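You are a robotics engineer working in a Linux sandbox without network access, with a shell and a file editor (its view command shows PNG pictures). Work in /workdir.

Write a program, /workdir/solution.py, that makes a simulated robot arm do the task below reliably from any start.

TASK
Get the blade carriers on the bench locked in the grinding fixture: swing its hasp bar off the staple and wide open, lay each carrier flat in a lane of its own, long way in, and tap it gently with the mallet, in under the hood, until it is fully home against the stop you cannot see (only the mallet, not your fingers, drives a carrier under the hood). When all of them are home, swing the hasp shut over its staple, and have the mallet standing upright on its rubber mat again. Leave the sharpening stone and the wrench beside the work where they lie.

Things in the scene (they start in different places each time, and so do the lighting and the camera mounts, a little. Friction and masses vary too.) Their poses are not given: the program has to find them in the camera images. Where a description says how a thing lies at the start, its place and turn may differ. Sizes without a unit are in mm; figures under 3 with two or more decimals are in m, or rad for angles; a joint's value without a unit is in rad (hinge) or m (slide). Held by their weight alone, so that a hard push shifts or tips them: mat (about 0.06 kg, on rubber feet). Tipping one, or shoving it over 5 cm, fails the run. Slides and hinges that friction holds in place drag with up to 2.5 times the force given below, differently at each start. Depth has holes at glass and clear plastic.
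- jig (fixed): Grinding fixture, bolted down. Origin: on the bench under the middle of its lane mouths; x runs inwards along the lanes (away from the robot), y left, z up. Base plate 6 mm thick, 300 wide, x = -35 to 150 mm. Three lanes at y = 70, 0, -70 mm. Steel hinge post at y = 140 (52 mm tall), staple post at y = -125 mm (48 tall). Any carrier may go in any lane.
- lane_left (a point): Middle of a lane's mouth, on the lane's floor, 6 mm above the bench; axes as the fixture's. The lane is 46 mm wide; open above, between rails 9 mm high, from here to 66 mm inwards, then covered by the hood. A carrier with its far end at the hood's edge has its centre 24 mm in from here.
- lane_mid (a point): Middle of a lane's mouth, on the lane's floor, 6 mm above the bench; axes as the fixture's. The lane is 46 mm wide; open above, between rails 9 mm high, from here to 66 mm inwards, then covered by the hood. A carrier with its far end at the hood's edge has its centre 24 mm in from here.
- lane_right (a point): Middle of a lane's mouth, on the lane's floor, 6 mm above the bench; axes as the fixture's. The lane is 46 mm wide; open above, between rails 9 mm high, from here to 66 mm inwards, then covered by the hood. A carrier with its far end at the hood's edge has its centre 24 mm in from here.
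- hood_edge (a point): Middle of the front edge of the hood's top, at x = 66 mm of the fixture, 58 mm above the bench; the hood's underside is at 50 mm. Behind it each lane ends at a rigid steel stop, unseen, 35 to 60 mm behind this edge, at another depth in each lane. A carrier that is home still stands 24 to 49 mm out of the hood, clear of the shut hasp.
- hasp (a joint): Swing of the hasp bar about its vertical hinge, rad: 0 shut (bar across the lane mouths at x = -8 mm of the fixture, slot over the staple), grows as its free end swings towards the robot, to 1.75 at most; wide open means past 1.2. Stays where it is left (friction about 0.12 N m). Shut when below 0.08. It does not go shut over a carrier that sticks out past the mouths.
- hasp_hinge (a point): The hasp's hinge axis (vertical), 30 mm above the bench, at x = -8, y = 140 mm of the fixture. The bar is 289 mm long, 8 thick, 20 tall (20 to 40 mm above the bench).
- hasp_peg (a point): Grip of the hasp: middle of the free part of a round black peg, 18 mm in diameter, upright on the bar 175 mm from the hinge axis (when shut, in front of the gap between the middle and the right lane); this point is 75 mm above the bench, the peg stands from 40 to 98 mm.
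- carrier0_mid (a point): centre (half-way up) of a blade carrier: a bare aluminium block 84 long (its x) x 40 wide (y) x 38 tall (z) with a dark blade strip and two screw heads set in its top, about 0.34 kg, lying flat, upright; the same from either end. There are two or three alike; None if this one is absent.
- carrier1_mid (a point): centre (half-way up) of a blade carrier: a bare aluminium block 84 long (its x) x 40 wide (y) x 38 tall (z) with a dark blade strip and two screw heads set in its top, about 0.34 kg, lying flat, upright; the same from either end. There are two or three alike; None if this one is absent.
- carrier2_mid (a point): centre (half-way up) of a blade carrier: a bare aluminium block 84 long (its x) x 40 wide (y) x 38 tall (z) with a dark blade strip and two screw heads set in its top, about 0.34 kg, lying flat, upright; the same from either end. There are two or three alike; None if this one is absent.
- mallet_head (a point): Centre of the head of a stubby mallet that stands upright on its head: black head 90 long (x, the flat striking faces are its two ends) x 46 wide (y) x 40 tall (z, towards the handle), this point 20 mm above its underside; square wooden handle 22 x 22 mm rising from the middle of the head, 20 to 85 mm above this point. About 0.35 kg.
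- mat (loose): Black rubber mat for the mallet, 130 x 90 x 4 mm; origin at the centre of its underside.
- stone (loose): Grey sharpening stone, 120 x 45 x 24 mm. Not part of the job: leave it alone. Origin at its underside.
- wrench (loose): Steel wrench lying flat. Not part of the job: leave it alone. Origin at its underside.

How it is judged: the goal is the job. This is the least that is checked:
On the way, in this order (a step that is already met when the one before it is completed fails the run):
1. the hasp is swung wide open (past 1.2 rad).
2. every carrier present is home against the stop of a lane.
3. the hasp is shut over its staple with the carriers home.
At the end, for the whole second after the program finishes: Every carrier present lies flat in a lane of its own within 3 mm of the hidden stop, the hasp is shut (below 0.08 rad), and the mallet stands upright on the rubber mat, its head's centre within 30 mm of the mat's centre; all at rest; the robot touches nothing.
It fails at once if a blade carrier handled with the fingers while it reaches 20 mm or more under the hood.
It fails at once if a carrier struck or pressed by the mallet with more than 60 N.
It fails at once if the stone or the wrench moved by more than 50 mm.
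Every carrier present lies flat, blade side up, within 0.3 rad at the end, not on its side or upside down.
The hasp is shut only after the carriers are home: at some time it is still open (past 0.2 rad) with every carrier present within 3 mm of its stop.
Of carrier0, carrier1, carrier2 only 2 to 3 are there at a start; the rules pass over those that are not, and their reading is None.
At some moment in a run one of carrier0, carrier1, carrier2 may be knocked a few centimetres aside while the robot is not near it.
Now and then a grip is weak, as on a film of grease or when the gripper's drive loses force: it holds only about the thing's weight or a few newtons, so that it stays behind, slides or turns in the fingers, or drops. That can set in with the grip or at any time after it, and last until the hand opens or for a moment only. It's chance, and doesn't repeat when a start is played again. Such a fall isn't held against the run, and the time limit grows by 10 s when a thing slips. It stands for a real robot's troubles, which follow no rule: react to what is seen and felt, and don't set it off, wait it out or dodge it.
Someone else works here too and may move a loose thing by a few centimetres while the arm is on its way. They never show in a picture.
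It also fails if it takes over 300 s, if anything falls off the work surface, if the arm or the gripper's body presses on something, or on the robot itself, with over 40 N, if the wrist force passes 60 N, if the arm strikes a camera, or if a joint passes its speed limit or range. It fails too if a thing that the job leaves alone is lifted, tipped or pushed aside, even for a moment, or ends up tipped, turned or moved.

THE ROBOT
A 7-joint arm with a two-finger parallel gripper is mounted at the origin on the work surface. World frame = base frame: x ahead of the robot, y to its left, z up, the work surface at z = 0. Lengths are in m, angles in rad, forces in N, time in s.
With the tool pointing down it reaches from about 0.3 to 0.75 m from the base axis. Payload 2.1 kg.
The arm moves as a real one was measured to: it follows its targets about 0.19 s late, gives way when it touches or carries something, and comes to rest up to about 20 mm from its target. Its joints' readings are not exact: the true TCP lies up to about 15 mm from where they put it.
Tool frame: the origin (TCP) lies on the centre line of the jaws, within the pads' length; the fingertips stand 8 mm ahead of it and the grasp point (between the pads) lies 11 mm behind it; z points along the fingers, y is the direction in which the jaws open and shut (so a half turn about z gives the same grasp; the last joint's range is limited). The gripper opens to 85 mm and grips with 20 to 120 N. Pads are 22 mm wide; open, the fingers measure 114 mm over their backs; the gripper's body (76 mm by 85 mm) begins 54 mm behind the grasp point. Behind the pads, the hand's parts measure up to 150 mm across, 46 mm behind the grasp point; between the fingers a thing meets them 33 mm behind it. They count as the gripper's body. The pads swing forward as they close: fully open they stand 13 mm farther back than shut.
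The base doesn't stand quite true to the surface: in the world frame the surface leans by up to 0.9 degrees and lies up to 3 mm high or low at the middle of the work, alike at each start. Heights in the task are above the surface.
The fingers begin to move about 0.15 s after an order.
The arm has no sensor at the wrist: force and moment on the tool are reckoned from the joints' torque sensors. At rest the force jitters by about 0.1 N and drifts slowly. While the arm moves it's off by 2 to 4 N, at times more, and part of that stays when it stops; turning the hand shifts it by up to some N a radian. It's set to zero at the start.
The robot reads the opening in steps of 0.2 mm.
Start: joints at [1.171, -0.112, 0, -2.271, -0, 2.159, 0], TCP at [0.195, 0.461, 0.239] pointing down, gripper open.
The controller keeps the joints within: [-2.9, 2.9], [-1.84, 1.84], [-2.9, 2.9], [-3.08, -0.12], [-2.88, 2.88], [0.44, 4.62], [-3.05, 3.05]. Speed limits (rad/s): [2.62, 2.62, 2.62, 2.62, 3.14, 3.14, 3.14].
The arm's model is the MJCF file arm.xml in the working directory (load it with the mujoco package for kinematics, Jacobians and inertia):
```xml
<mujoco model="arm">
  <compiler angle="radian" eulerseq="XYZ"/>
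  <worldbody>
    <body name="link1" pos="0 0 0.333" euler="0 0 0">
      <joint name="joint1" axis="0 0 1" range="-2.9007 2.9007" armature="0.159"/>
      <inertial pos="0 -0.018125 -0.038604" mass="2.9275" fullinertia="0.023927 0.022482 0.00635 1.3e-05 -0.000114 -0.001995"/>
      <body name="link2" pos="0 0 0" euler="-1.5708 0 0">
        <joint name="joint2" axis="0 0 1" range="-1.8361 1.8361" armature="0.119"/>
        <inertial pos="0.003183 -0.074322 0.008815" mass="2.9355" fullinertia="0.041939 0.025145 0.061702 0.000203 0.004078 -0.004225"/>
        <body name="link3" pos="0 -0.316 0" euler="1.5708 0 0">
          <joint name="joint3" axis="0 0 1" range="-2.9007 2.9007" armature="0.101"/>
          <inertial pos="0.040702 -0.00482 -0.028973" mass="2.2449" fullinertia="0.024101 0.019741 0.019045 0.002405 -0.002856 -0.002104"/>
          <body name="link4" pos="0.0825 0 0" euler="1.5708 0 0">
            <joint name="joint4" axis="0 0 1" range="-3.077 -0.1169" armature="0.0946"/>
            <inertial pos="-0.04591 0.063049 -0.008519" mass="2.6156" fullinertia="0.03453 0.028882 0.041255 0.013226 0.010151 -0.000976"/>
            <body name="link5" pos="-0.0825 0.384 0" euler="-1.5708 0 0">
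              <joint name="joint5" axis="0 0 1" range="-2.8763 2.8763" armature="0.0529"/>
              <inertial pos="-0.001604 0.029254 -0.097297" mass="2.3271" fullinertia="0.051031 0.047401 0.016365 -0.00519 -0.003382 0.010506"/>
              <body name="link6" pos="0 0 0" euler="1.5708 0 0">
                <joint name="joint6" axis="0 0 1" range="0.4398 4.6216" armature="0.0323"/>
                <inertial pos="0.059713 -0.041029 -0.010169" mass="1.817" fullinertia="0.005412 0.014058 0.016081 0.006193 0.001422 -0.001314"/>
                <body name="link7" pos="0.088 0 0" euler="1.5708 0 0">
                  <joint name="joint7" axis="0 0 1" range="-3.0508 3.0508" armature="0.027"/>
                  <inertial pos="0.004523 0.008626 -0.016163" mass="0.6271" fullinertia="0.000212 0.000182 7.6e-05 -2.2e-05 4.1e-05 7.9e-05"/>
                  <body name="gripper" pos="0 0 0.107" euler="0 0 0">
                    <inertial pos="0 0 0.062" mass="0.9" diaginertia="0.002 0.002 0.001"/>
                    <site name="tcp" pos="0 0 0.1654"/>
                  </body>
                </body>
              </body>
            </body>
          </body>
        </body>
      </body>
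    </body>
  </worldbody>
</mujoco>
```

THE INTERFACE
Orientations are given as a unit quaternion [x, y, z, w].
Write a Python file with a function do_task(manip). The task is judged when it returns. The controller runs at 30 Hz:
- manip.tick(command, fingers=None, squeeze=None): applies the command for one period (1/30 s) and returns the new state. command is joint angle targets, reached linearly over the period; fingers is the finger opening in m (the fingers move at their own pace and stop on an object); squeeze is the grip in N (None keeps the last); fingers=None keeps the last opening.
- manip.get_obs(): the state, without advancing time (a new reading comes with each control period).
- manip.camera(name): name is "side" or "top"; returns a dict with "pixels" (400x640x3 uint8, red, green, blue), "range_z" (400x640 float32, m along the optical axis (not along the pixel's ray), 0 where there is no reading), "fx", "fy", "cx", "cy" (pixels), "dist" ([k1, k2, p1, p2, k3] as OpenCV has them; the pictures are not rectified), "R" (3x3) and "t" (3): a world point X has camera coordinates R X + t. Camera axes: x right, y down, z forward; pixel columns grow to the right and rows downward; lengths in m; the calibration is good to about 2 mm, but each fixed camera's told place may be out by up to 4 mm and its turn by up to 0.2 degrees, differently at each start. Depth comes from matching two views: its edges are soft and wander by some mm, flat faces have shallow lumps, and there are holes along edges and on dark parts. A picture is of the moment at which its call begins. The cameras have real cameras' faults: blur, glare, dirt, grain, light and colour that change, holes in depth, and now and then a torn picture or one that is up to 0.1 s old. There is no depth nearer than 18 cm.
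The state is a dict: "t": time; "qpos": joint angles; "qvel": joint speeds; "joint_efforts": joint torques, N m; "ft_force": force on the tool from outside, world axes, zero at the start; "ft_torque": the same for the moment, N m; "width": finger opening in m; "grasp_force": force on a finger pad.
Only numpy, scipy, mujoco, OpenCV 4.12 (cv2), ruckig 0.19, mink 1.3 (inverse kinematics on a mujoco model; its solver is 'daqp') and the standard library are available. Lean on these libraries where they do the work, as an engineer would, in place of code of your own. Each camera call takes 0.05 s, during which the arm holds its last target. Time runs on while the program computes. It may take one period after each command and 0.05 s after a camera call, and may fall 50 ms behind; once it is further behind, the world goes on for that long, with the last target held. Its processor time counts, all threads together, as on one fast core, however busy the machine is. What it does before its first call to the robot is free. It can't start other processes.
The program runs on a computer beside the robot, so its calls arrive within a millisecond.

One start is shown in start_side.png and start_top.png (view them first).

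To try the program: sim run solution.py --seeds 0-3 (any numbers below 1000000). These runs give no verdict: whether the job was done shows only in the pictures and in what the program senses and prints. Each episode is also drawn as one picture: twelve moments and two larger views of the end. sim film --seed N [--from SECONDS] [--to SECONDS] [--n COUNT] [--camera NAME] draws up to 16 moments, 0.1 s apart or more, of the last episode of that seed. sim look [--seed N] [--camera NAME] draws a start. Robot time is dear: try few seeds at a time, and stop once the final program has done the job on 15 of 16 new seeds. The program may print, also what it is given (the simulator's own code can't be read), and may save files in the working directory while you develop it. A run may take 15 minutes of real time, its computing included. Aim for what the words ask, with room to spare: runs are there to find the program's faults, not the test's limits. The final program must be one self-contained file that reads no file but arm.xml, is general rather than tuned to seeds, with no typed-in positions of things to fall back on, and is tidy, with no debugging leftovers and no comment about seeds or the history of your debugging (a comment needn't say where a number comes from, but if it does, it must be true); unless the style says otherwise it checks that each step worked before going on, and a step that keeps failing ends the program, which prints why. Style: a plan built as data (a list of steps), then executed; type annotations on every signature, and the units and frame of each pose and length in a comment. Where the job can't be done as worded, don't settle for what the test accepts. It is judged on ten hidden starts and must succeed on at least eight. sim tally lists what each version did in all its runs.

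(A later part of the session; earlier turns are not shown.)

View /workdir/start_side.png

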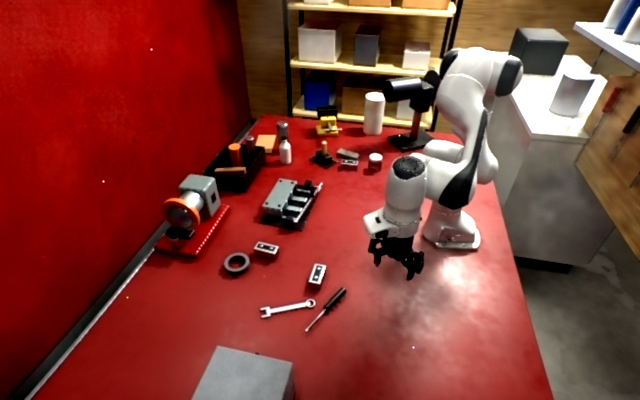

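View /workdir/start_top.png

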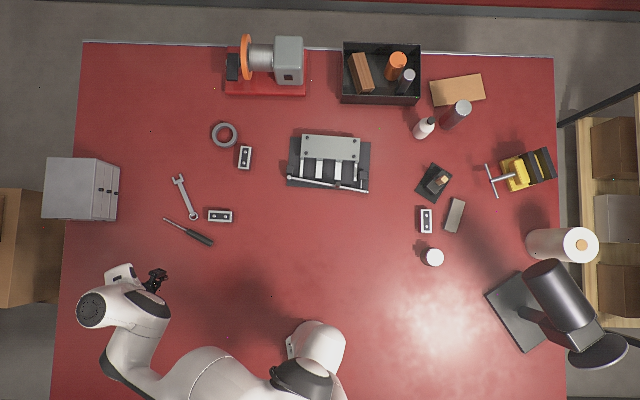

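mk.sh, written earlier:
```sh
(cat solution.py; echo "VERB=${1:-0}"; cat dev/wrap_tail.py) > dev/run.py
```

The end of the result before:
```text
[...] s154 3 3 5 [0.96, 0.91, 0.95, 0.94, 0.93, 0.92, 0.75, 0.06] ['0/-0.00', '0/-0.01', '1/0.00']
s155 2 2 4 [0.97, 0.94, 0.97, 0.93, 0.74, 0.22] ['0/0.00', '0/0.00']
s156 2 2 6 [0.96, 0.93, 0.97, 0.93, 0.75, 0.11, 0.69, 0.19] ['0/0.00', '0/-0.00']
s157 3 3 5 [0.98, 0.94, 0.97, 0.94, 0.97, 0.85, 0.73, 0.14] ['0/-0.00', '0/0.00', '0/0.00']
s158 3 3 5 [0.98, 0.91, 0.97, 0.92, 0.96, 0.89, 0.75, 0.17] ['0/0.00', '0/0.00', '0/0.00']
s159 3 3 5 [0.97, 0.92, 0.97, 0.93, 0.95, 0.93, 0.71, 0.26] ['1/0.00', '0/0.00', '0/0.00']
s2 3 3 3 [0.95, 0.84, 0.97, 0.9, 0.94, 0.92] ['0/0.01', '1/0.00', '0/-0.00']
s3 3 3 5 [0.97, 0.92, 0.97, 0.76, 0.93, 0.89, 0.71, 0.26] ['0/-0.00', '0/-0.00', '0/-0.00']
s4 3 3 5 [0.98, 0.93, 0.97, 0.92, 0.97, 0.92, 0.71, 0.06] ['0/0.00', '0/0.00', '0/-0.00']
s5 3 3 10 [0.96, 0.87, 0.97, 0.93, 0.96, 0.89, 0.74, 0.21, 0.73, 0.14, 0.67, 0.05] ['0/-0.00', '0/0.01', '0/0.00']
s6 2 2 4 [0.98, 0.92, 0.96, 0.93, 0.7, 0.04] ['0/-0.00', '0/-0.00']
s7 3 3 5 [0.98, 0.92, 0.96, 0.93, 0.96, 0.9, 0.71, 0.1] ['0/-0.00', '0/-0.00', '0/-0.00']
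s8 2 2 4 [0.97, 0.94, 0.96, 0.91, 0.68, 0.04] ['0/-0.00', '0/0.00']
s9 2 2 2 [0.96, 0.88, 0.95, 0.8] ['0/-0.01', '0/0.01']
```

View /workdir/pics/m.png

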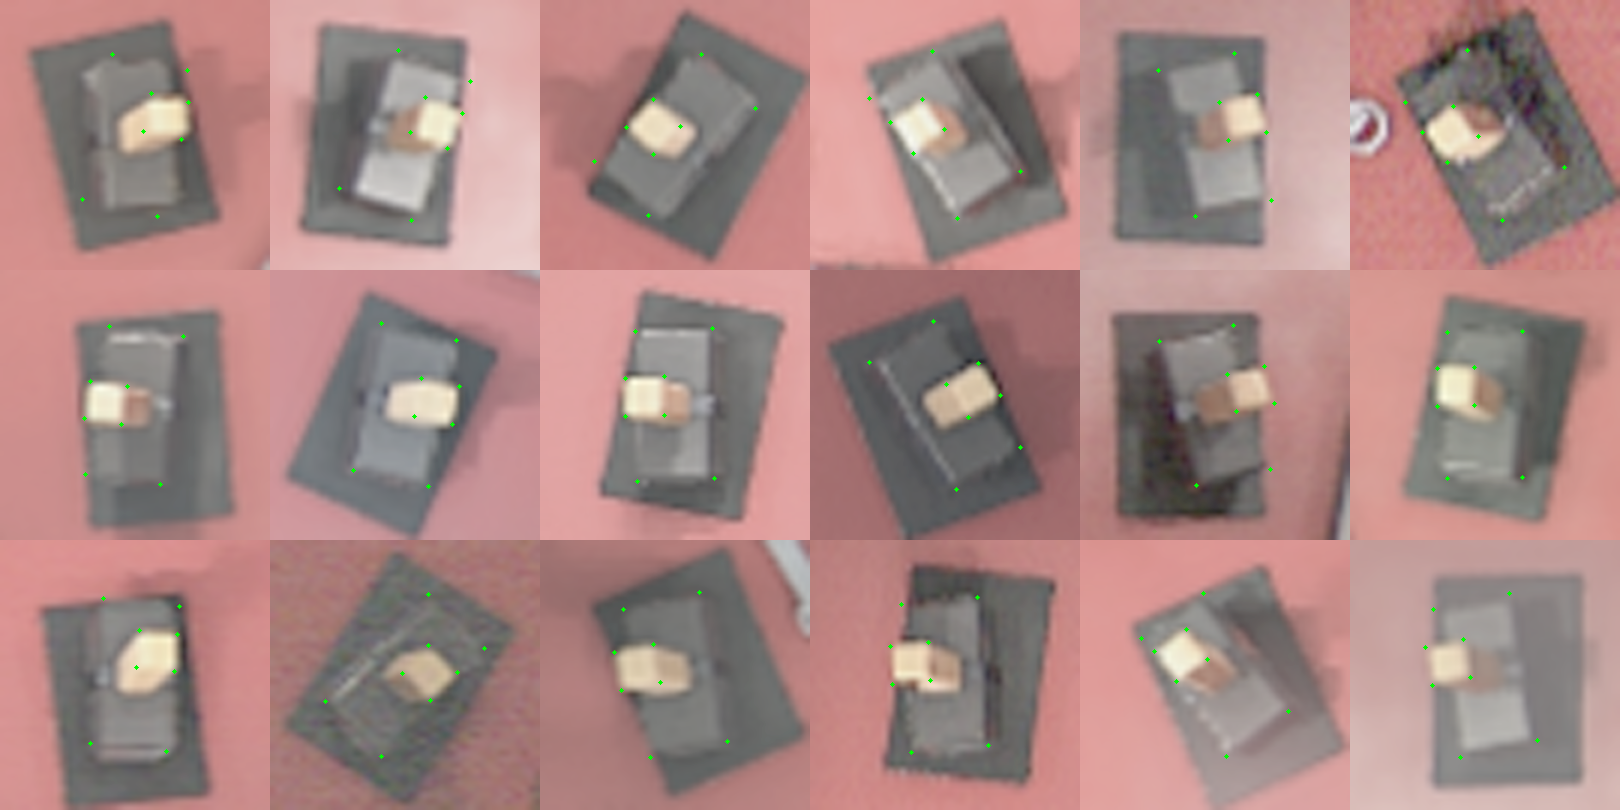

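```bash
cd /workdir; PYTHONPATH=dev python - <<'E'
from ed import edit
edit('solution.py',
("shape > 0.8 and","shape > 0.85 and"),
("from dataclasses import","from contextlib import suppress\nfrom dataclasses import"),
("FULL_OPEN, FINGER_THICKNESS, PAD_WIDTH = 0.085, 0.0145, 0.022  # m","OVERLOAD = 30.0  # N that end any move\nFINGER_THICKNESS, PAD_WIDTH = 0.0145, 0.022  # m"),
("""        result, lost = ruckig.Result.Working, False
""","""        result, lost = ruckig.Result.Working, False
        rest, integral = self.force, self.integral
"""),
("""            lost = lost or (""","""            if np.linalg.norm(self.force - rest) > OVERLOAD:
                self.integral = integral
                self.restart(self.pose)
                raise StepFailed("the hand ran into something")
            lost = lost or ("""),
("        self.count = 0  # carriers present\n","        self.first_count = 0  # carriers seen at the start\n"),
("        self.has_mallet = False\n        self.put","        self.has_mallet = False\n        self.mallet_on_mat = False  # as seen since it was last gripped\n        self.put"),
("""    def look(self, camera""","""    @property
    def count(self) -> int:
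        \"\"\"How many carriers there are, with any that came into view after the start.\"\"\"
        return min(max(self.first_count, len(self.seated) + len(self.loose)), len(LANES))

    def look(self, camera"""),
("""            self.mallet = find_mallet(self.view)
            self.mat = find_mat(self.view, self.mat)
""","""            self.mallet_on_mat = False
            self.mallet = find_mallet(self.view)
            self.mat = find_mat(self.view, self.mat)
            self.mallet_on_mat = bool(apart(self.mallet, self.mat) < 0.018)
"""),
("    job.count = min(len(job.loose), len(LANES))\n","    job.first_count = len(job.loose)\n"),
("lambda job: job.count >= 2","lambda job: job.first_count >= 2"),
("""return_mallet,
         lambda job: not job.has_mallet and apart(job.mallet, job.mat) < 0.018),""","return_mallet, lambda job: job.mallet_on_mat),"),
("    job.has_mallet = True\n","    job.has_mallet, job.mallet_on_mat = True, False\n"),
("""    job.mallet = find_mallet(job.view)
    outline""","""    job.mallet = find_mallet(job.view)
    with suppress(StepFailed):  # the arm may hide the mat if the mallet stands elsewhere
        job.mat = find_mat(job.view, job.mat)
    outline"""),
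("""    job.has_mallet, job.put_back = False, None
    arm.fingers(arm.width + 0.025)
    arm.rise()
""","""    let_go(job)
"""),
("""def set_down(job: Job, hand: Pose, hang: float) -> None:
    \"\"\"Stand the held thing, which hangs some way (m) below the fingertips, at the hand pose.\"\"\"
    arm = job.arm
    carry(job, hand, hang)
    land(arm, hand)
""","""def let_go(job: Job) -> None:
    \"\"\"Open the fingers a little, and expect the thing that they held to be under them.\"\"\"
    here = at_height(job.arm.target, 0.0)
    if job.has_mallet:
        job.mallet = shifted(here, yaw=np.pi / 2)
    else:
        job.loose.append(here)
    job.arm.fingers(CARRIER[1] + 0.009)
    job.has_mallet, job.put_back = False, None


def set_down(job: Job) -> None:
    \"\"\"Stand the held thing back in its place.\"\"\"
    carry(job, job.put_back)
    land(job.arm, job.put_back)
"""),
("""def carry(job: Job, hand: Pose, hang: float) -> None:
    \"\"\"Carry the held thing, which hangs some way (m) below the fingertips, to above the hand
    pose, no higher than the things on the way call for.\"\"\"
    arm = job.arm
""","""def carry(job: Job, hand: Pose) -> None:
    \"\"\"Carry the held thing to above the hand pose, no higher than the things on the way call for.\"\"\"
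    arm = job.arm
    hang = MALLET_GRIP_Z if job.has_mallet else CARRIER_GRIP_Z  # m below the fingertips
"""),
("+ 0.018 + hang","+ 0.022 + hang"),
("""    arm = job.arm
    here = at_height(arm.target, 0.0)
    if arm.held_width is not None and job.put_back is not None:
        set_down(job, job.put_back, MALLET_GRIP_Z if job.has_mallet else CARRIER_GRIP_Z)
    elif job.has_mallet:
        job.mallet = here
    elif job.put_back is not None:
        job.loose.append(here)
    if arm.held_width is not None or job.put_back is not None:
        arm.fingers(arm.width + 0.03)
    job.has_mallet, job.put_back = False, None
    arm.rise()
    if job.count:
""","""    arm = job.arm
    if job.put_back is not None and arm.held_width is not None:
        set_down(job)
    elif job.put_back is not None:
        let_go(job)
    elif arm.held_width is not None:
        arm.fingers(arm.width + 0.03)
    arm.rise()
    if job.first_count:
"""),
("""    things = local(carrier, job.view.clutter[apart(job.view.clutter, carrier) < 0.15])  # m, carrier frame
    things = things[(box(things, CARRIER[0] + 0.024, CARRIER[1] + 0.024) < 0.5) & (things[:, 2] > 0.014)]
""","""    things = local(carrier, job.view.clutter[apart(job.view.clutter, carrier) < 0.15])  # m, carrier frame
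    sights = local(carrier, job.view.eye) - things
    on_top = things + sights * (CARRIER[2] - things[:, 2:]) / sights[:, 2:]  # its soft edge trails along these
    own = sum(box(points, CARRIER[0] + 0.024, CARRIER[1] + 0.024) for points in (things, on_top)) > 0.5
    things = things[~own & (things[:, 2] > 0.014)]
"""),
("""    job.put_back = hand
""","""    job.put_back = hand
    job.loose = [pose for pose in job.loose if pose is not carrier]
"""),
("[:job.count - len(job.seated)]\n","\n"),
("    y = min(free, key=lambda y: abs(y - local(job.fixture, carrier)[1]))\n","    y = min(free, key=lambda y: abs(y - local(job.fixture, carrier)[1]))  # m, fixture frame, as is x\n"),
("carry(job, seat, CARRIER_GRIP_Z)","carry(job, seat)"),
("""    for aside in (0.004, -0.004, None):
        if high < 0.6 * (RAIL_TOP - LANE_FLOOR):
            break
        if aside is None:
            raise StepFailed("the carrier does not go down between the rails")
""","""    for aside in (0.004, -0.004, 0.0):  # it rests on a rail, or has slid down in the fingers
        if high < 0.6 * (RAIL_TOP - LANE_FLOOR):
            break
"""),
("""    job.put_back = None
    arm.fingers(CARRIER[1] + 0.009)
    job.loose = [pose for pose in job.loose if pose is not carrier]
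    job.inspect()
""","""    if high > 0.02:
        raise StepFailed("the carrier does not go down into the lane")
    let_go(job)
    job.inspect()
"""),
("carry(job, face_at(behind), MALLET_GRIP_Z)","carry(job, face_at(behind))"),
("""    set_down(job, job.put_back, MALLET_GRIP_Z)
    job.mallet = shifted(job.mat, z=MAT[2])
""","    set_down(job)\n"),
)
E
cat > dev/t5.py <<'E'
from ld import *
import glob
th=S.top_height;hs=[]
def g(*a):
    r=th(*a);hs.append(round(r*1e3));return r
S.top_height=g
for n in glob.glob('data/r_??????.pkl'):
    log,V,F=load(n[7:-4]);o=[]
    for t,v in V[1:2]+V[-2:]:
        ms.clear();hs.clear();r=S.find_seated(v,F);o.append([(m,h,round(p[3]-F[3],2).item(),round(S.local(F,np.array(p))[1]*1e3)) for (p,m),h in zip(ms,hs)] if len(hs)==3 else ([m for _,m in ms],hs[:]))
    print(*o)
E
python dev/t5.py
```

```text
([0.26, 0.17, 0.4], []) ([0.92, 0.92, 0.42], [48, 46]) ([0.93, 0.93, 0.59], [47, 44])
([0.2, 0.1, 0.47], []) [(0.92, 46, 0.02, 71), (0.92, 46, 0.0, 0), (0.91, 45, 0.01, -70)] [(0.92, 46, 0.02, 71), (0.92, 46, 0.0, 0), (0.91, 46, 0.01, -70)]
([0.34, 0.33, 0.45], []) [(0.9, 47, 0.01, 71), (0.91, 47, -0.0, 1), (0.87, 47, 0.01, -69)] [(0.9, 47, 0.02, 72), (0.91, 47, -0.01, 1), (0.87, 46, 0.01, -69)]
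([0.46, 0.39, 0.22], []) ([0.92, 0.91, 0.24], [47, 47]) ([0.91, 0.9, 0.21], [48, 46])
([0.54, 0.19, 0.02], []) [(0.95, 50, 0.03, 70), (0.94, 47, -0.01, 3), (0.93, 48, -0.02, -69)] [(0.95, 51, 0.02, 70), (0.94, 46, -0.01, 3), (0.93, 48, -0.02, -69)]
([0.03, 0.01, 0.04], []) ([0.9, 0.92, 0.06], [43, 43]) ([0.9, 0.88, 0.62], [45, 43])
([0.58, 0.57, 0.2], []) [(0.89, 46, -0.06, 70), (0.89, 45, -0.01, 0), (0.85, 47, 0.01, -70)] [(0.89, 49, -0.06, 70), (0.89, 45, -0.01, 0), (0.85, 47, 0.01, -70)]
([0.11, 0.23, 0.09], []) [(0.93, 45, 0.01, 71), (0.91, 45, 0.01, 1), (0.88, 41, -0.01, -70)] [(0.94, 45, 0.01, 71), (0.92, 45, 0.02, 1), (0.88, 43, -0.01, -70)]
```

```bash
cd /workdir; cat > dev/inject.py <<'E'

_T={'at':None,'n':0,'c':0,'m':0}
_tick=_M.tick
def _tk(s,c,f=None,q=None):
    t=s.m.get_obs()['t'];a=_J[0].arm
    if _T['at'] is not None and t>=_T['at']:
        if _T['n']==0:
            if a.held_width is None:_T['at']=None;return _tick(s,c,f,q)
            f=a.width+.008;_p('INJECT drop at',(local(_J[0].fixture,a.pose)*1e3).round())
        _T['n']+=1
        if _T['n']==10:
            _T.update(at=None,n=0)
            if f is None:f=0.0
    return _tick(s,c,f,q)
_M.tick=_tk
_c=carry
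def carry(job,hand):
    r=np.random.default_rng(int(job.fixture[0]*1e3)+_T['c']);t=job.manip.get_obs()['t'];T=apart(job.arm.target,hand)/.25+.4
    if job.has_mallet and not _T['m']:
        _T['m']=1;_T['at']=t+(.8+r.uniform(.3,1)*T if r.random()<.4 else T+r.uniform(3,18))
    elif not job.has_mallet and not _T['c'] and len(job.seated)==1:
        _T['c']=1;_T['at']=t+.7+r.uniform(.3,1.05)*T
    _c(job,hand)
E
sh dev/mk.sh 0; cat dev/run.py dev/inject.py > dev/runi.py; sim run dev/runi.py --seeds 107,113,115,121,132,143,144,159 > dev/o.txt 2>&1; grep -v 'find the things\|touch off\|open the hasp' dev/o.txt | cut -c1-230 | sed 's/peaks (forces.*limit)//'
```

```text
seed 107: ran (158.67 s, 10.29 s of it while the program computed)
  : {'wrist_N': 15.77, 'joint_speed': 0.56}; upsets: ['carrier1 knocked at 54.8 s']
  printed:
          [31.3] inspect hasp 1.430 {} home {} loose 2 mal-mat 5
     31.3 s: lay carrier 1 in a lane
          [39.6] pick_up [0.5102 0.2913 0.015  0.8854] 0.074 gave [-0.5  0.3  0.5] w 0.0382 f 103
          [46.1] land -1.2
          [49.9] inspect hasp 1.430 {0: -25.7} home {} loose 1 mal-mat 5
     49.9 s: lay carrier 2 in a lane
          [59.0] pick_up [ 0.4915 -0.4205  0.015  -0.3112] 0.074 gave [0.1 0.1 0.5] w 0.0380 f 103
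          [60.3] INJECT drop at [ -85. -287.  101.]
             failed: it slipped out of the fingers
          [65.2] inspect hasp 1.430 {0: -15.0} home {} loose 1 mal-mat 5
     65.2 s: lay carrier 2 in a lane
          [73.3] pick_up [ 0.5246 -0.3657  0.015  -0.4044] 0.074 gave [ 0.2 -0.3  0.7] w 0.0380 f 103
          [79.3] land 1.0
          [83.2] inspect hasp 1.430 {0: -15.1, 2: -30.5} home {} loose 0 mal-mat 5
     83.2 s: take the mallet
          [92.6] pick_up [0.502  0.4258 0.066  1.6958] 0.07 gave [-0.  -1.1  1.4] w 0.0209 f 98
     92.6 s: tap carrier 1 home
    104.5 s: tap carrier 2 home
          [107.5] INJECT drop at [-90. -39.  84.]
             failed: it slipped out of the fingers
          [112.4] inspect hasp 1.430 {0: 30.7, 2: -30.5} home {0: 31.8} loose 0 mal-mat 625
    112.4 s: take the mallet
          [119.8] pick_up [ 0.4721 -0.1692  0.066  -1.1938] 0.07 gave [ 1.6 -0.7  1.4] w 0.0214 f 95
    119.8 s: tap carrier 2 home
    130.2 s: stand the mallet on its mat
          [138.0] land 9.8
          [142.7] inspect hasp 1.430 {0: 30.8, 2: 38.9} home {0: 31.8, 2: 38.1} loose 0 mal-mat 7
    142.7 s: shut the hasp
          [157.3] inspect hasp -0.000 {0: 30.6, 2: 38.6} home {0: 31.8, 2: 38.1} loose 0 mal-mat 8
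    Done: 2 carriers are home, the hasp is shut and the mallet stands on its mat.
    /workdir/data/r_552847.pkl
seed 113: ran (181.96 s, 12.54 s of it while the program computed)
  : {'wrist_N': 18.16, 'joint_speed': 0.58}
  printed:
          [31.6] inspect hasp 1.430 {} home {} loose 2 mal-mat 8
     31.6 s: lay carrier 1 in a lane
          [40.5] pick_up [ 0.5556 -0.3244  0.015  -0.0369] 0.074 gave [ 0.2 -0.3  0.8] w 0.0380 f 103
             failed: it slipped out of the fingers
          [45.0] inspect hasp 1.430 {} home {} loose 2 mal-mat 8
     45.0 s: lay carrier 1 in a lane
          [52.8] pick_up [ 0.555  -0.3169  0.015  -0.0041] 0.074 gave [0.3 0.  0.8] w 0.0380 f 103
          [58.7] land 0.3
          [62.5] inspect hasp 1.430 {2: -28.4} home {} loose 1 mal-mat 8
     62.5 s: lay carrier 2 in a lane
          [70.8] pick_up [ 0.4977 -0.4597  0.015  -0.2925] 0.074 gave [ 0.  -0.4  0.8] w 0.0380 f 103
          [72.6] INJECT drop at [ -73. -276.   98.]
             failed: it slipped out of the fingers
          [77.7] inspect hasp 1.430 {2: -28.4} home {} loose 1 mal-mat 8
     77.7 s: lay carrier 2 in a lane
          [85.6] pick_up [ 0.5493 -0.26    0.015  -0.1284] 0.074 gave [-0.3 -0.1  0.4] w 0.0380 f 103
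          [91.5] land 0.2
          [95.4] inspect hasp 1.430 {1: -28.3, 2: -28.4} home {} loose 0 mal-mat 8
     95.4 s: take the mallet
          [103.7] pick_up [0.5449 0.3674 0.066  1.324 ] 0.07 gave [ 0.8 -0.6  1. ] w 0.0209 f 98
    103.7 s: tap carrier 1 home
          [105.2] INJECT drop at [-40. 353. 141.]
             failed: it slipped out of the fingers
          [110.4] inspect hasp 1.430 {1: -28.2, 2: -28.6} home {} loose 0 mal-mat 308
    110.4 s: take the mallet
          [119.0] pick_up [0.5035 0.2173 0.066  1.4967] 0.07 gave [ 0.1 -1.   1. ] w 0.0209 f 97
    119.0 s: tap carrier 1 home
             failed: it slipped out of the fingers
          [123.8] inspect hasp 1.430 {1: -28.3, 2: -28.5} home {} loose 0 mal-mat 161
    123.8 s: take the mallet
          [132.3] pick_up [0.5052 0.2162 0.066  1.5603] 0.07 gave [ 0.3 -0.9  0.9] w 0.0209 f 97
    132.3 s: tap carrier 1 home
    144.9 s: tap carrier 2 home
    154.6 s: stand the mallet on its mat
          [161.7] land 6.8
          [166.3] inspect hasp 1.425 {1: 22.6, 2: 39.0} home {1: 24.4, 2: 40.6} loose 0 mal-mat 2
    166.3 s: shut the hasp
          [180.5] inspect hasp 0.005 {1: 22.3, 2: 38.4} home {1: 24.4, 2: 40.6} loose 0 mal-mat 2
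    Done: 2 carriers are home, the hasp is shut and the mallet stands on its mat.
    /workdir/data/r_591999.pkl
seed 115: ran (134.04 s, 15.89 s of it while the program computed)
  : {'wrist_N': 11.15, 'joint_speed': 0.55}; upsets: ['carrier0 knocked at 49.9 s']
  printed:
          [31.6] inspect hasp 1.430 {} home {} loose 3 mal-mat 7
     31.6 s: lay carrier 1 in a lane
          [40.6] pick_up [0.506  0.2962 0.015  2.0731] 0.074 gave [-0.1  0.5  0.6] w 0.0380 f 103
          [47.8] land -0.1
          [51.5] inspect hasp 1.430 {0: -30.6} home {} loose 2 mal-mat 7
     51.5 s: lay carrier 2 in a lane
          [58.9] pick_up [ 0.5472  0.3772  0.015  -0.7506] 0.074 gave [0.2 1.4 1.4] w 0.0380 f 103
          [61.1] INJECT drop at [ 15. 153.  98.]
             failed: it slipped out of the fingers
          [66.1] inspect hasp 1.430 {0: -30.9} home {} loose 1 mal-mat 7
     66.1 s: lay carrier 2 in a lane
          [74.3] pick_up [ 0.6336 -0.2567  0.015   0.425 ] 0.074 gave [-0.1 -0.3  0.8] w 0.0380 f 103
          [81.1] land 0.9
          [84.9] inspect hasp 1.430 {0: -30.9, 2: -28.1} home {} loose 0 mal-mat 7
     84.9 s: lay carrier 3 in a lane
             failed: a carrier is missing, or does not lie blade side up
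          [93.9] inspect hasp 1.430 {0: -30.9, 2: -28.1} home {} loose 0 mal-mat 7
     93.9 s: lay carrier 3 in a lane
             failed: a carrier is missing, or does not lie blade side up
          [103.6] inspect hasp 1.430 {0: -30.9, 2: -28.1} home {} loose 0 mal-mat 7
    103.6 s: lay carrier 3 in a lane
             failed: a carrier is missing, or does not lie blade side up
          [113.3] inspect hasp 1.430 {0: -30.9, 2: -28.2} home {} loose 0 mal-mat 7
    113.3 s: lay carrier 3 in a lane
             failed: a carrier is missing, or does not lie blade side up
          [122.9] inspect hasp 1.430 {0: -30.9, 2: -28.2} home {} loose 0 mal-mat 7
    122.9 s: lay carrier 3 in a lane
             failed: a carrier is missing, or does not lie blade side up
          [132.6] inspect hasp 1.430 {0: -30.9, 2: -28.2} home {} loose 0 mal-mat 7
    Giving up: cannot lay carrier 3 in a lane: a carrier is missing, or does not lie blade side up.
    /workdir/data/r_570869.pkl
seed 121: stopped at 155.63 s: the force at the wrist passed 60 N (155.63 s, 13.96 s of it while the program computed)
  : {'wrist_N': 75.22, 'joint_speed': 0.55}; upsets: ['carrier1 knocked at 67.1 s', 'carrier0 was moved 15 mm at 92.6 s']
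  printed:
          [33.5] inspect hasp 1.440 {} home {} loose 3 mal-mat 3
     33.5 s: lay carrier 1 in a lane
          [42.4] pick_up [0.4928 0.3748 0.015  2.169 ] 0.064 gave [0.2 0.3 0.5] w 0.0380 f 102
          [49.7] land 0.4
          [53.5] inspect hasp 1.440 {0: -26.6} home {} loose 2 mal-mat 3
     53.5 s: lay carrier 2 in a lane
          [62.7] pick_up [0.527  0.4531 0.015  2.1977] 0.074 gave [ 0.2 -0.3  0.9] w 0.0380 f 103
          [64.5] INJECT drop at [-32. 294.  99.]
             failed: it slipped out of the fingers
          [69.7] inspect hasp 1.440 {0: -26.5} home {} loose 2 mal-mat 3
     69.7 s: lay carrier 2 in a lane
          [78.3] pick_up [0.4884 0.2677 0.015  1.5204] 0.074 gave [-0.1  0.6  0.4] w 0.0380 f 103
          [85.0] land 0.3
          [89.1] inspect hasp 1.440 {0: -26.6, 1: -25.7} home {} loose 1 mal-mat 3
     89.1 s: lay carrier 3 in a lane
             failed: something was in the way
          [99.5] inspect hasp 1.440 {0: -26.6, 1: -25.7} home {} loose 1 mal-mat 3
     99.5 s: lay carrier 3 in a lane
          [107.8] pick_up [ 0.4756 -0.3954  0.015  -0.677 ] 0.074 gave [-0.4  0.2  0.4] w 0.0380 f 103
          [114.6] land 0.9
          [118.4] inspect hasp 1.440 {0: -26.6, 1: -25.7, 2: -29.7} home {} loose 0 mal-mat 3
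    118.4 s: take the mallet
          [126.0] pick_up [ 0.6341 -0.2781  0.066  -1.3866] 0.07 gave [0.5 0.4 0.5] w 0.0209 f 98
    126.0 s: tap carrier 1 home
          [128.9] INJECT drop at [-82.  43. 142.]
             failed: it slipped out of the fingers
          [133.9] inspect hasp 1.440 {0: -26.6, 1: -25.7, 2: -29.7} home {} loose 0 mal-mat 461
    133.9 s: take the mallet
             failed: no upright mallet is to be seen
          [139.4] inspect hasp 1.440 {0: -26.6, 1: -25.7, 2: -29.7} home {} loose 0 mal-mat 461
    139.4 s: take the mallet
             failed: no upright mallet is to be seen
          [144.8] inspect hasp 1.440 {0: -26.6, 1: -25.7, 2: -29.7} home {} loose 0 mal-mat 461
    144.8 s: take the mallet
             failed: no upright mallet is to be seen
          [150.2] inspect hasp 1.440 {0: -26.6, 1: -25.6, 2: -29.7} home {} loose 0 mal-mat 461
    150.2 s: take the mallet
    /workdir/data/r_578709.pkl
seed 132: ran (102.67 s, 10.33 s of it while the program computed)
  : {'wrist_N': 12.18, 'joint_speed': 0.55}
  printed:
          [31.3] inspect hasp 1.430 {} home {} loose 2 mal-mat 7
     31.3 s: lay carrier 1 in a lane
          [39.6] pick_up [0.5008 0.3053 0.015  0.8982] 0.074 gave [-0.6  0.5  0.5] w 0.0380 f 103
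          [45.1] land 0.7
          [48.9] inspect hasp 1.430 {0: -24.9} home {} loose 1 mal-mat 7
     48.9 s: lay carrier 2 in a lane
          [58.1] pick_up [ 0.338  -0.135   0.015   0.4039] 0.074 gave [-0.3  0.4  0.6] w 0.0380 f 102
          [60.5] INJECT drop at [-17. -67.  98.]
             failed: it slipped out of the fingers
          [65.9] inspect hasp 1.430 {0: -24.8, 2: -24.8} home {} loose 0 mal-mat 7
     65.9 s: take the mallet
          [73.0] pick_up [ 0.542  -0.3031  0.066  -0.977 ] 0.07 gave [ 1.4 -0.4  1.6] w 0.0218 f 95
     73.0 s: tap carrier 1 home
          [75.3] INJECT drop at [-89.  11. 142.]
             failed: it slipped out of the fingers
          [80.0] inspect hasp 1.430 {0: -24.8, 2: -24.8} home {} loose 0 mal-mat 317
     80.0 s: take the mallet
             failed: no upright mallet is to be seen
          [85.5] inspect hasp 1.430 {0: -24.9, 2: -24.8} home {} loose 0 mal-mat 317
     85.5 s: take the mallet
             failed: no upright mallet is to be seen
          [90.8] inspect hasp 1.430 {0: -24.8, 2: -24.9} home {} loose 0 mal-mat 317
     90.8 s: take the mallet
             failed: no upright mallet is to be seen
          [96.0] inspect hasp 1.430 {0: -24.9, 2: -24.9} home {} loose 0 mal-mat 317
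     96.0 s: take the mallet
             failed: no upright mallet is to be seen
          [101.3] inspect hasp 1.430 {0: -24.9, 2: -24.8} home {} loose 0 mal-mat 317
    Giving up: cannot take the mallet: no upright mallet is to be seen.
    /workdir/data/r_615369.pkl
seed 143: ran (95.87 s, 11.14 s of it while the program computed)
  : {'wrist_N': 8.68, 'joint_speed': 0.55}; upsets: ['carrier0 knocked at 32.7 s']
  printed:
          [31.5] inspect hasp 1.430 {} home {} loose 3 mal-mat 5
     31.5 s: lay carrier 1 in a lane
             failed: it was moved while the hand was on its way
          [38.9] inspect hasp 1.430 {} home {} loose 3 mal-mat 5
     38.9 s: lay carrier 1 in a lane
          [46.8] pick_up [ 0.5259  0.1928  0.015  -0.0096] 0.074 gave [-0.5  0.   0.4] w 0.0380 f 103
          [52.0] land 1.0
          [55.9] inspect hasp 1.430 {0: -28.4} home {} loose 2 mal-mat 5
     55.9 s: lay carrier 2 in a lane
             failed: it was moved while the hand was on its way
          [63.8] inspect hasp 1.430 {0: -28.4} home {} loose 2 mal-mat 5
     63.8 s: lay carrier 2 in a lane
             failed: it was moved while the hand was on its way
          [71.4] inspect hasp 1.430 {0: -28.4} home {} loose 2 mal-mat 5
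     71.4 s: lay carrier 2 in a lane
             failed: it was moved while the hand was on its way
          [79.1] inspect hasp 1.430 {0: -28.4} home {} loose 2 mal-mat 5
     79.1 s: lay carrier 2 in a lane
             failed: it was moved while the hand was on its way
          [86.8] inspect hasp 1.430 {0: -28.4} home {} loose 2 mal-mat 5
     86.8 s: lay carrier 2 in a lane
             failed: it was moved while the hand was on its way
          [94.5] inspect hasp 1.430 {0: -28.4} home {} loose 2 mal-mat 5
    Giving up: cannot lay carrier 2 in a lane: it was moved while the hand was on its way.
    /workdir/data/r_586224.pkl
seed 144: ran (238.43 s, 12.97 s of it while the program computed)
  : {'wrist_N': 54.36, 'joint_speed': 0.56}; upsets: ['carrier0 was moved 30 mm at 55.2 s']
  printed:
          [33.1] inspect hasp 1.445 {} home {} loose 3 mal-mat 3
     33.1 s: lay carrier 1 in a lane
          [41.8] pick_up [ 0.3407  0.4218  0.015  -0.5717] 0.074 gave [ 0.1 -0.6  0.5] w 0.0378 f 104
          [49.5] land 2.9
          [53.5] inspect hasp 1.445 {0: -26.6} home {} loose 2 mal-mat 3
     53.5 s: lay carrier 2 in a lane
          [63.0] pick_up [ 0.5032 -0.2605  0.015   0.53  ] 0.074 gave [0.2 0.8 0.5] w 0.0380 f 103
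          [64.2] INJECT drop at [ -70. -318.   97.]
             failed: it slipped out of the fingers
          [69.0] inspect hasp 1.450 {0: -26.6} home {} loose 2 mal-mat 3
     69.0 s: lay carrier 2 in a lane
          [77.2] pick_up [ 0.5111 -0.4123  0.015  -0.2387] 0.074 gave [0.6 0.7 0.7] w 0.0380 f 102
          [83.0] land -0.0
          [86.9] inspect hasp 1.450 {0: -26.7, 2: -25.7} home {} loose 0 mal-mat 3
     86.9 s: lay carrier 3 in a lane
          [99.6] pick_up [ 0.5039 -0.2404  0.015   0.4541] 0.074 gave [0.  0.8 0.5] w 0.0380 f 103
          [106.0] land 1.1
          [110.3] inspect hasp 1.450 {0: -26.6, 1: -23.2, 2: -25.7} home {} loose 0 mal-mat 3
    110.3 s: take the mallet
          [119.0] pick_up [0.4672 0.3303 0.066  1.4678] 0.07 gave [0.8 0.  0.7] w 0.0209 f 98
    119.0 s: tap carrier 1 home
    131.9 s: tap carrier 2 home
          [132.6] INJECT drop at [-77.  70.  84.]
             failed: the taps did not end at one place
             while recovering: the hand ran into something
             while recovering: the hand ran into something
             while recovering: the hand ran into something
          [156.4] land 12.9
          [160.6] inspect hasp 1.685 {0: 31.0, 1: -23.3, 2: -25.9} home {0: 32.4} loose 0 mal-mat 0
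    160.6 s: take the mallet
          [168.8] pick_up [0.4706 0.2594 0.066  1.3207] 0.07 gave [ 1.1 -0.2  0.9] w 0.0209 f 100
    168.8 s: tap carrier 2 home
             failed: the hand ran into something
             while recovering: the hand ran into something
             while recovering: the hand ran into something
             while recovering: the hand ran into something
             while recovering: the hand ran into something
             while recovering: the hand ran into something
    170.7 s: tap carrier 2 home
             failed: the hand ran into something
             while recovering: the hand ran into something
             while recovering: the hand ran into something
             while recovering: the hand ran into something
          [177.0] land 5.6
          [181.2] inspect hasp 1.535 {0: 31.0, 1: -23.3, 2: -25.9} home {0: 32.4} loose 0 mal-mat 0
    181.2 s: take the mallet
          [189.6] pick_up [0.4779 0.3361 0.066  1.5276] 0.07 gave [ 0.3 -0.4  0.8] w 0.0209 f 98
    189.6 s: tap carrier 2 home
    201.2 s: tap carrier 3 home
    210.8 s: stand the mallet on its mat
          [218.4] land 0.8
          [223.2] inspect hasp 1.535 {0: 30.9, 1: 23.0, 2: 38.9} home {0: 32.4, 1: 24.3, 2: 40.5} loose 0 mal-mat 2
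    223.2 s: shut the hasp
          [237.0] inspect hasp -0.000 {0: 30.9, 1: 23.1, 2: 38.8} home {0: 32.4, 1: 24.3, 2: 40.5} loose 0 mal-mat 2
    Done: 3 carriers are home, the hasp is shut and the mallet stands on its mat.
    /workdir/data/r_617534.pkl
seed 159: ran (92.27 s, 8.43 s of it while the program computed)
  : {'wrist_N': 24.74, 'joint_speed': 0.54}; upsets: ['carrier0 was moved 19 mm at 9.9 s', 'carrier2 knocked at 38.6 s']
  printed:
          [31.6] inspect hasp 1.440 {} home {} loose 3 mal-mat 4
     31.6 s: lay carrier 1 in a lane
             failed: the fingers closed to 46 mm, not 40 mm
          [43.8] inspect hasp 1.440 {} home {} loose 3 mal-mat 4
     43.8 s: lay carrier 1 in a lane
             failed: the fingers closed to 46 mm, not 40 mm
          [55.6] inspect hasp 1.440 {} home {} loose 3 mal-mat 4
     55.6 s: lay carrier 1 in a lane
             failed: the fingers closed to 46 mm, not 40 mm
          [67.5] inspect hasp 1.445 {} home {} loose 3 mal-mat 4
     67.5 s: lay carrier 1 in a lane
             failed: the fingers closed to 46 mm, not 40 mm
          [79.2] inspect hasp 1.445 {} home {} loose 3 mal-mat 4
     79.2 s: lay carrier 1 in a lane
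             failed: the fingers closed to 46 mm, not 40 mm
          [90.9] inspect hasp 1.450 {} home {} loose 3 mal-mat 4
    Giving up: cannot lay carrier 1 in a lane: the fingers closed to 46 mm, not 40 mm.
    /workdir/data/r_596895.pkl
seed 107 drawn, picture: /workdir/pics/film_91_107.png
seed 113 drawn, picture: /workdir/pics/film_91_113.png
seed 115 drawn, picture: /workdir/pics/film_91_115.png
seed 121 drawn, picture: /workdir/pics/film_91_121.png
seed 132 drawn, picture: /workdir/pics/film_91_132.png
seed 143 drawn, picture: /workdir/pics/film_91_143.png
seed 144 drawn, picture: /workdir/pics/film_91_144.png
seed 159 drawn, picture: /workdir/pics/film_91_159.png
8 run
```

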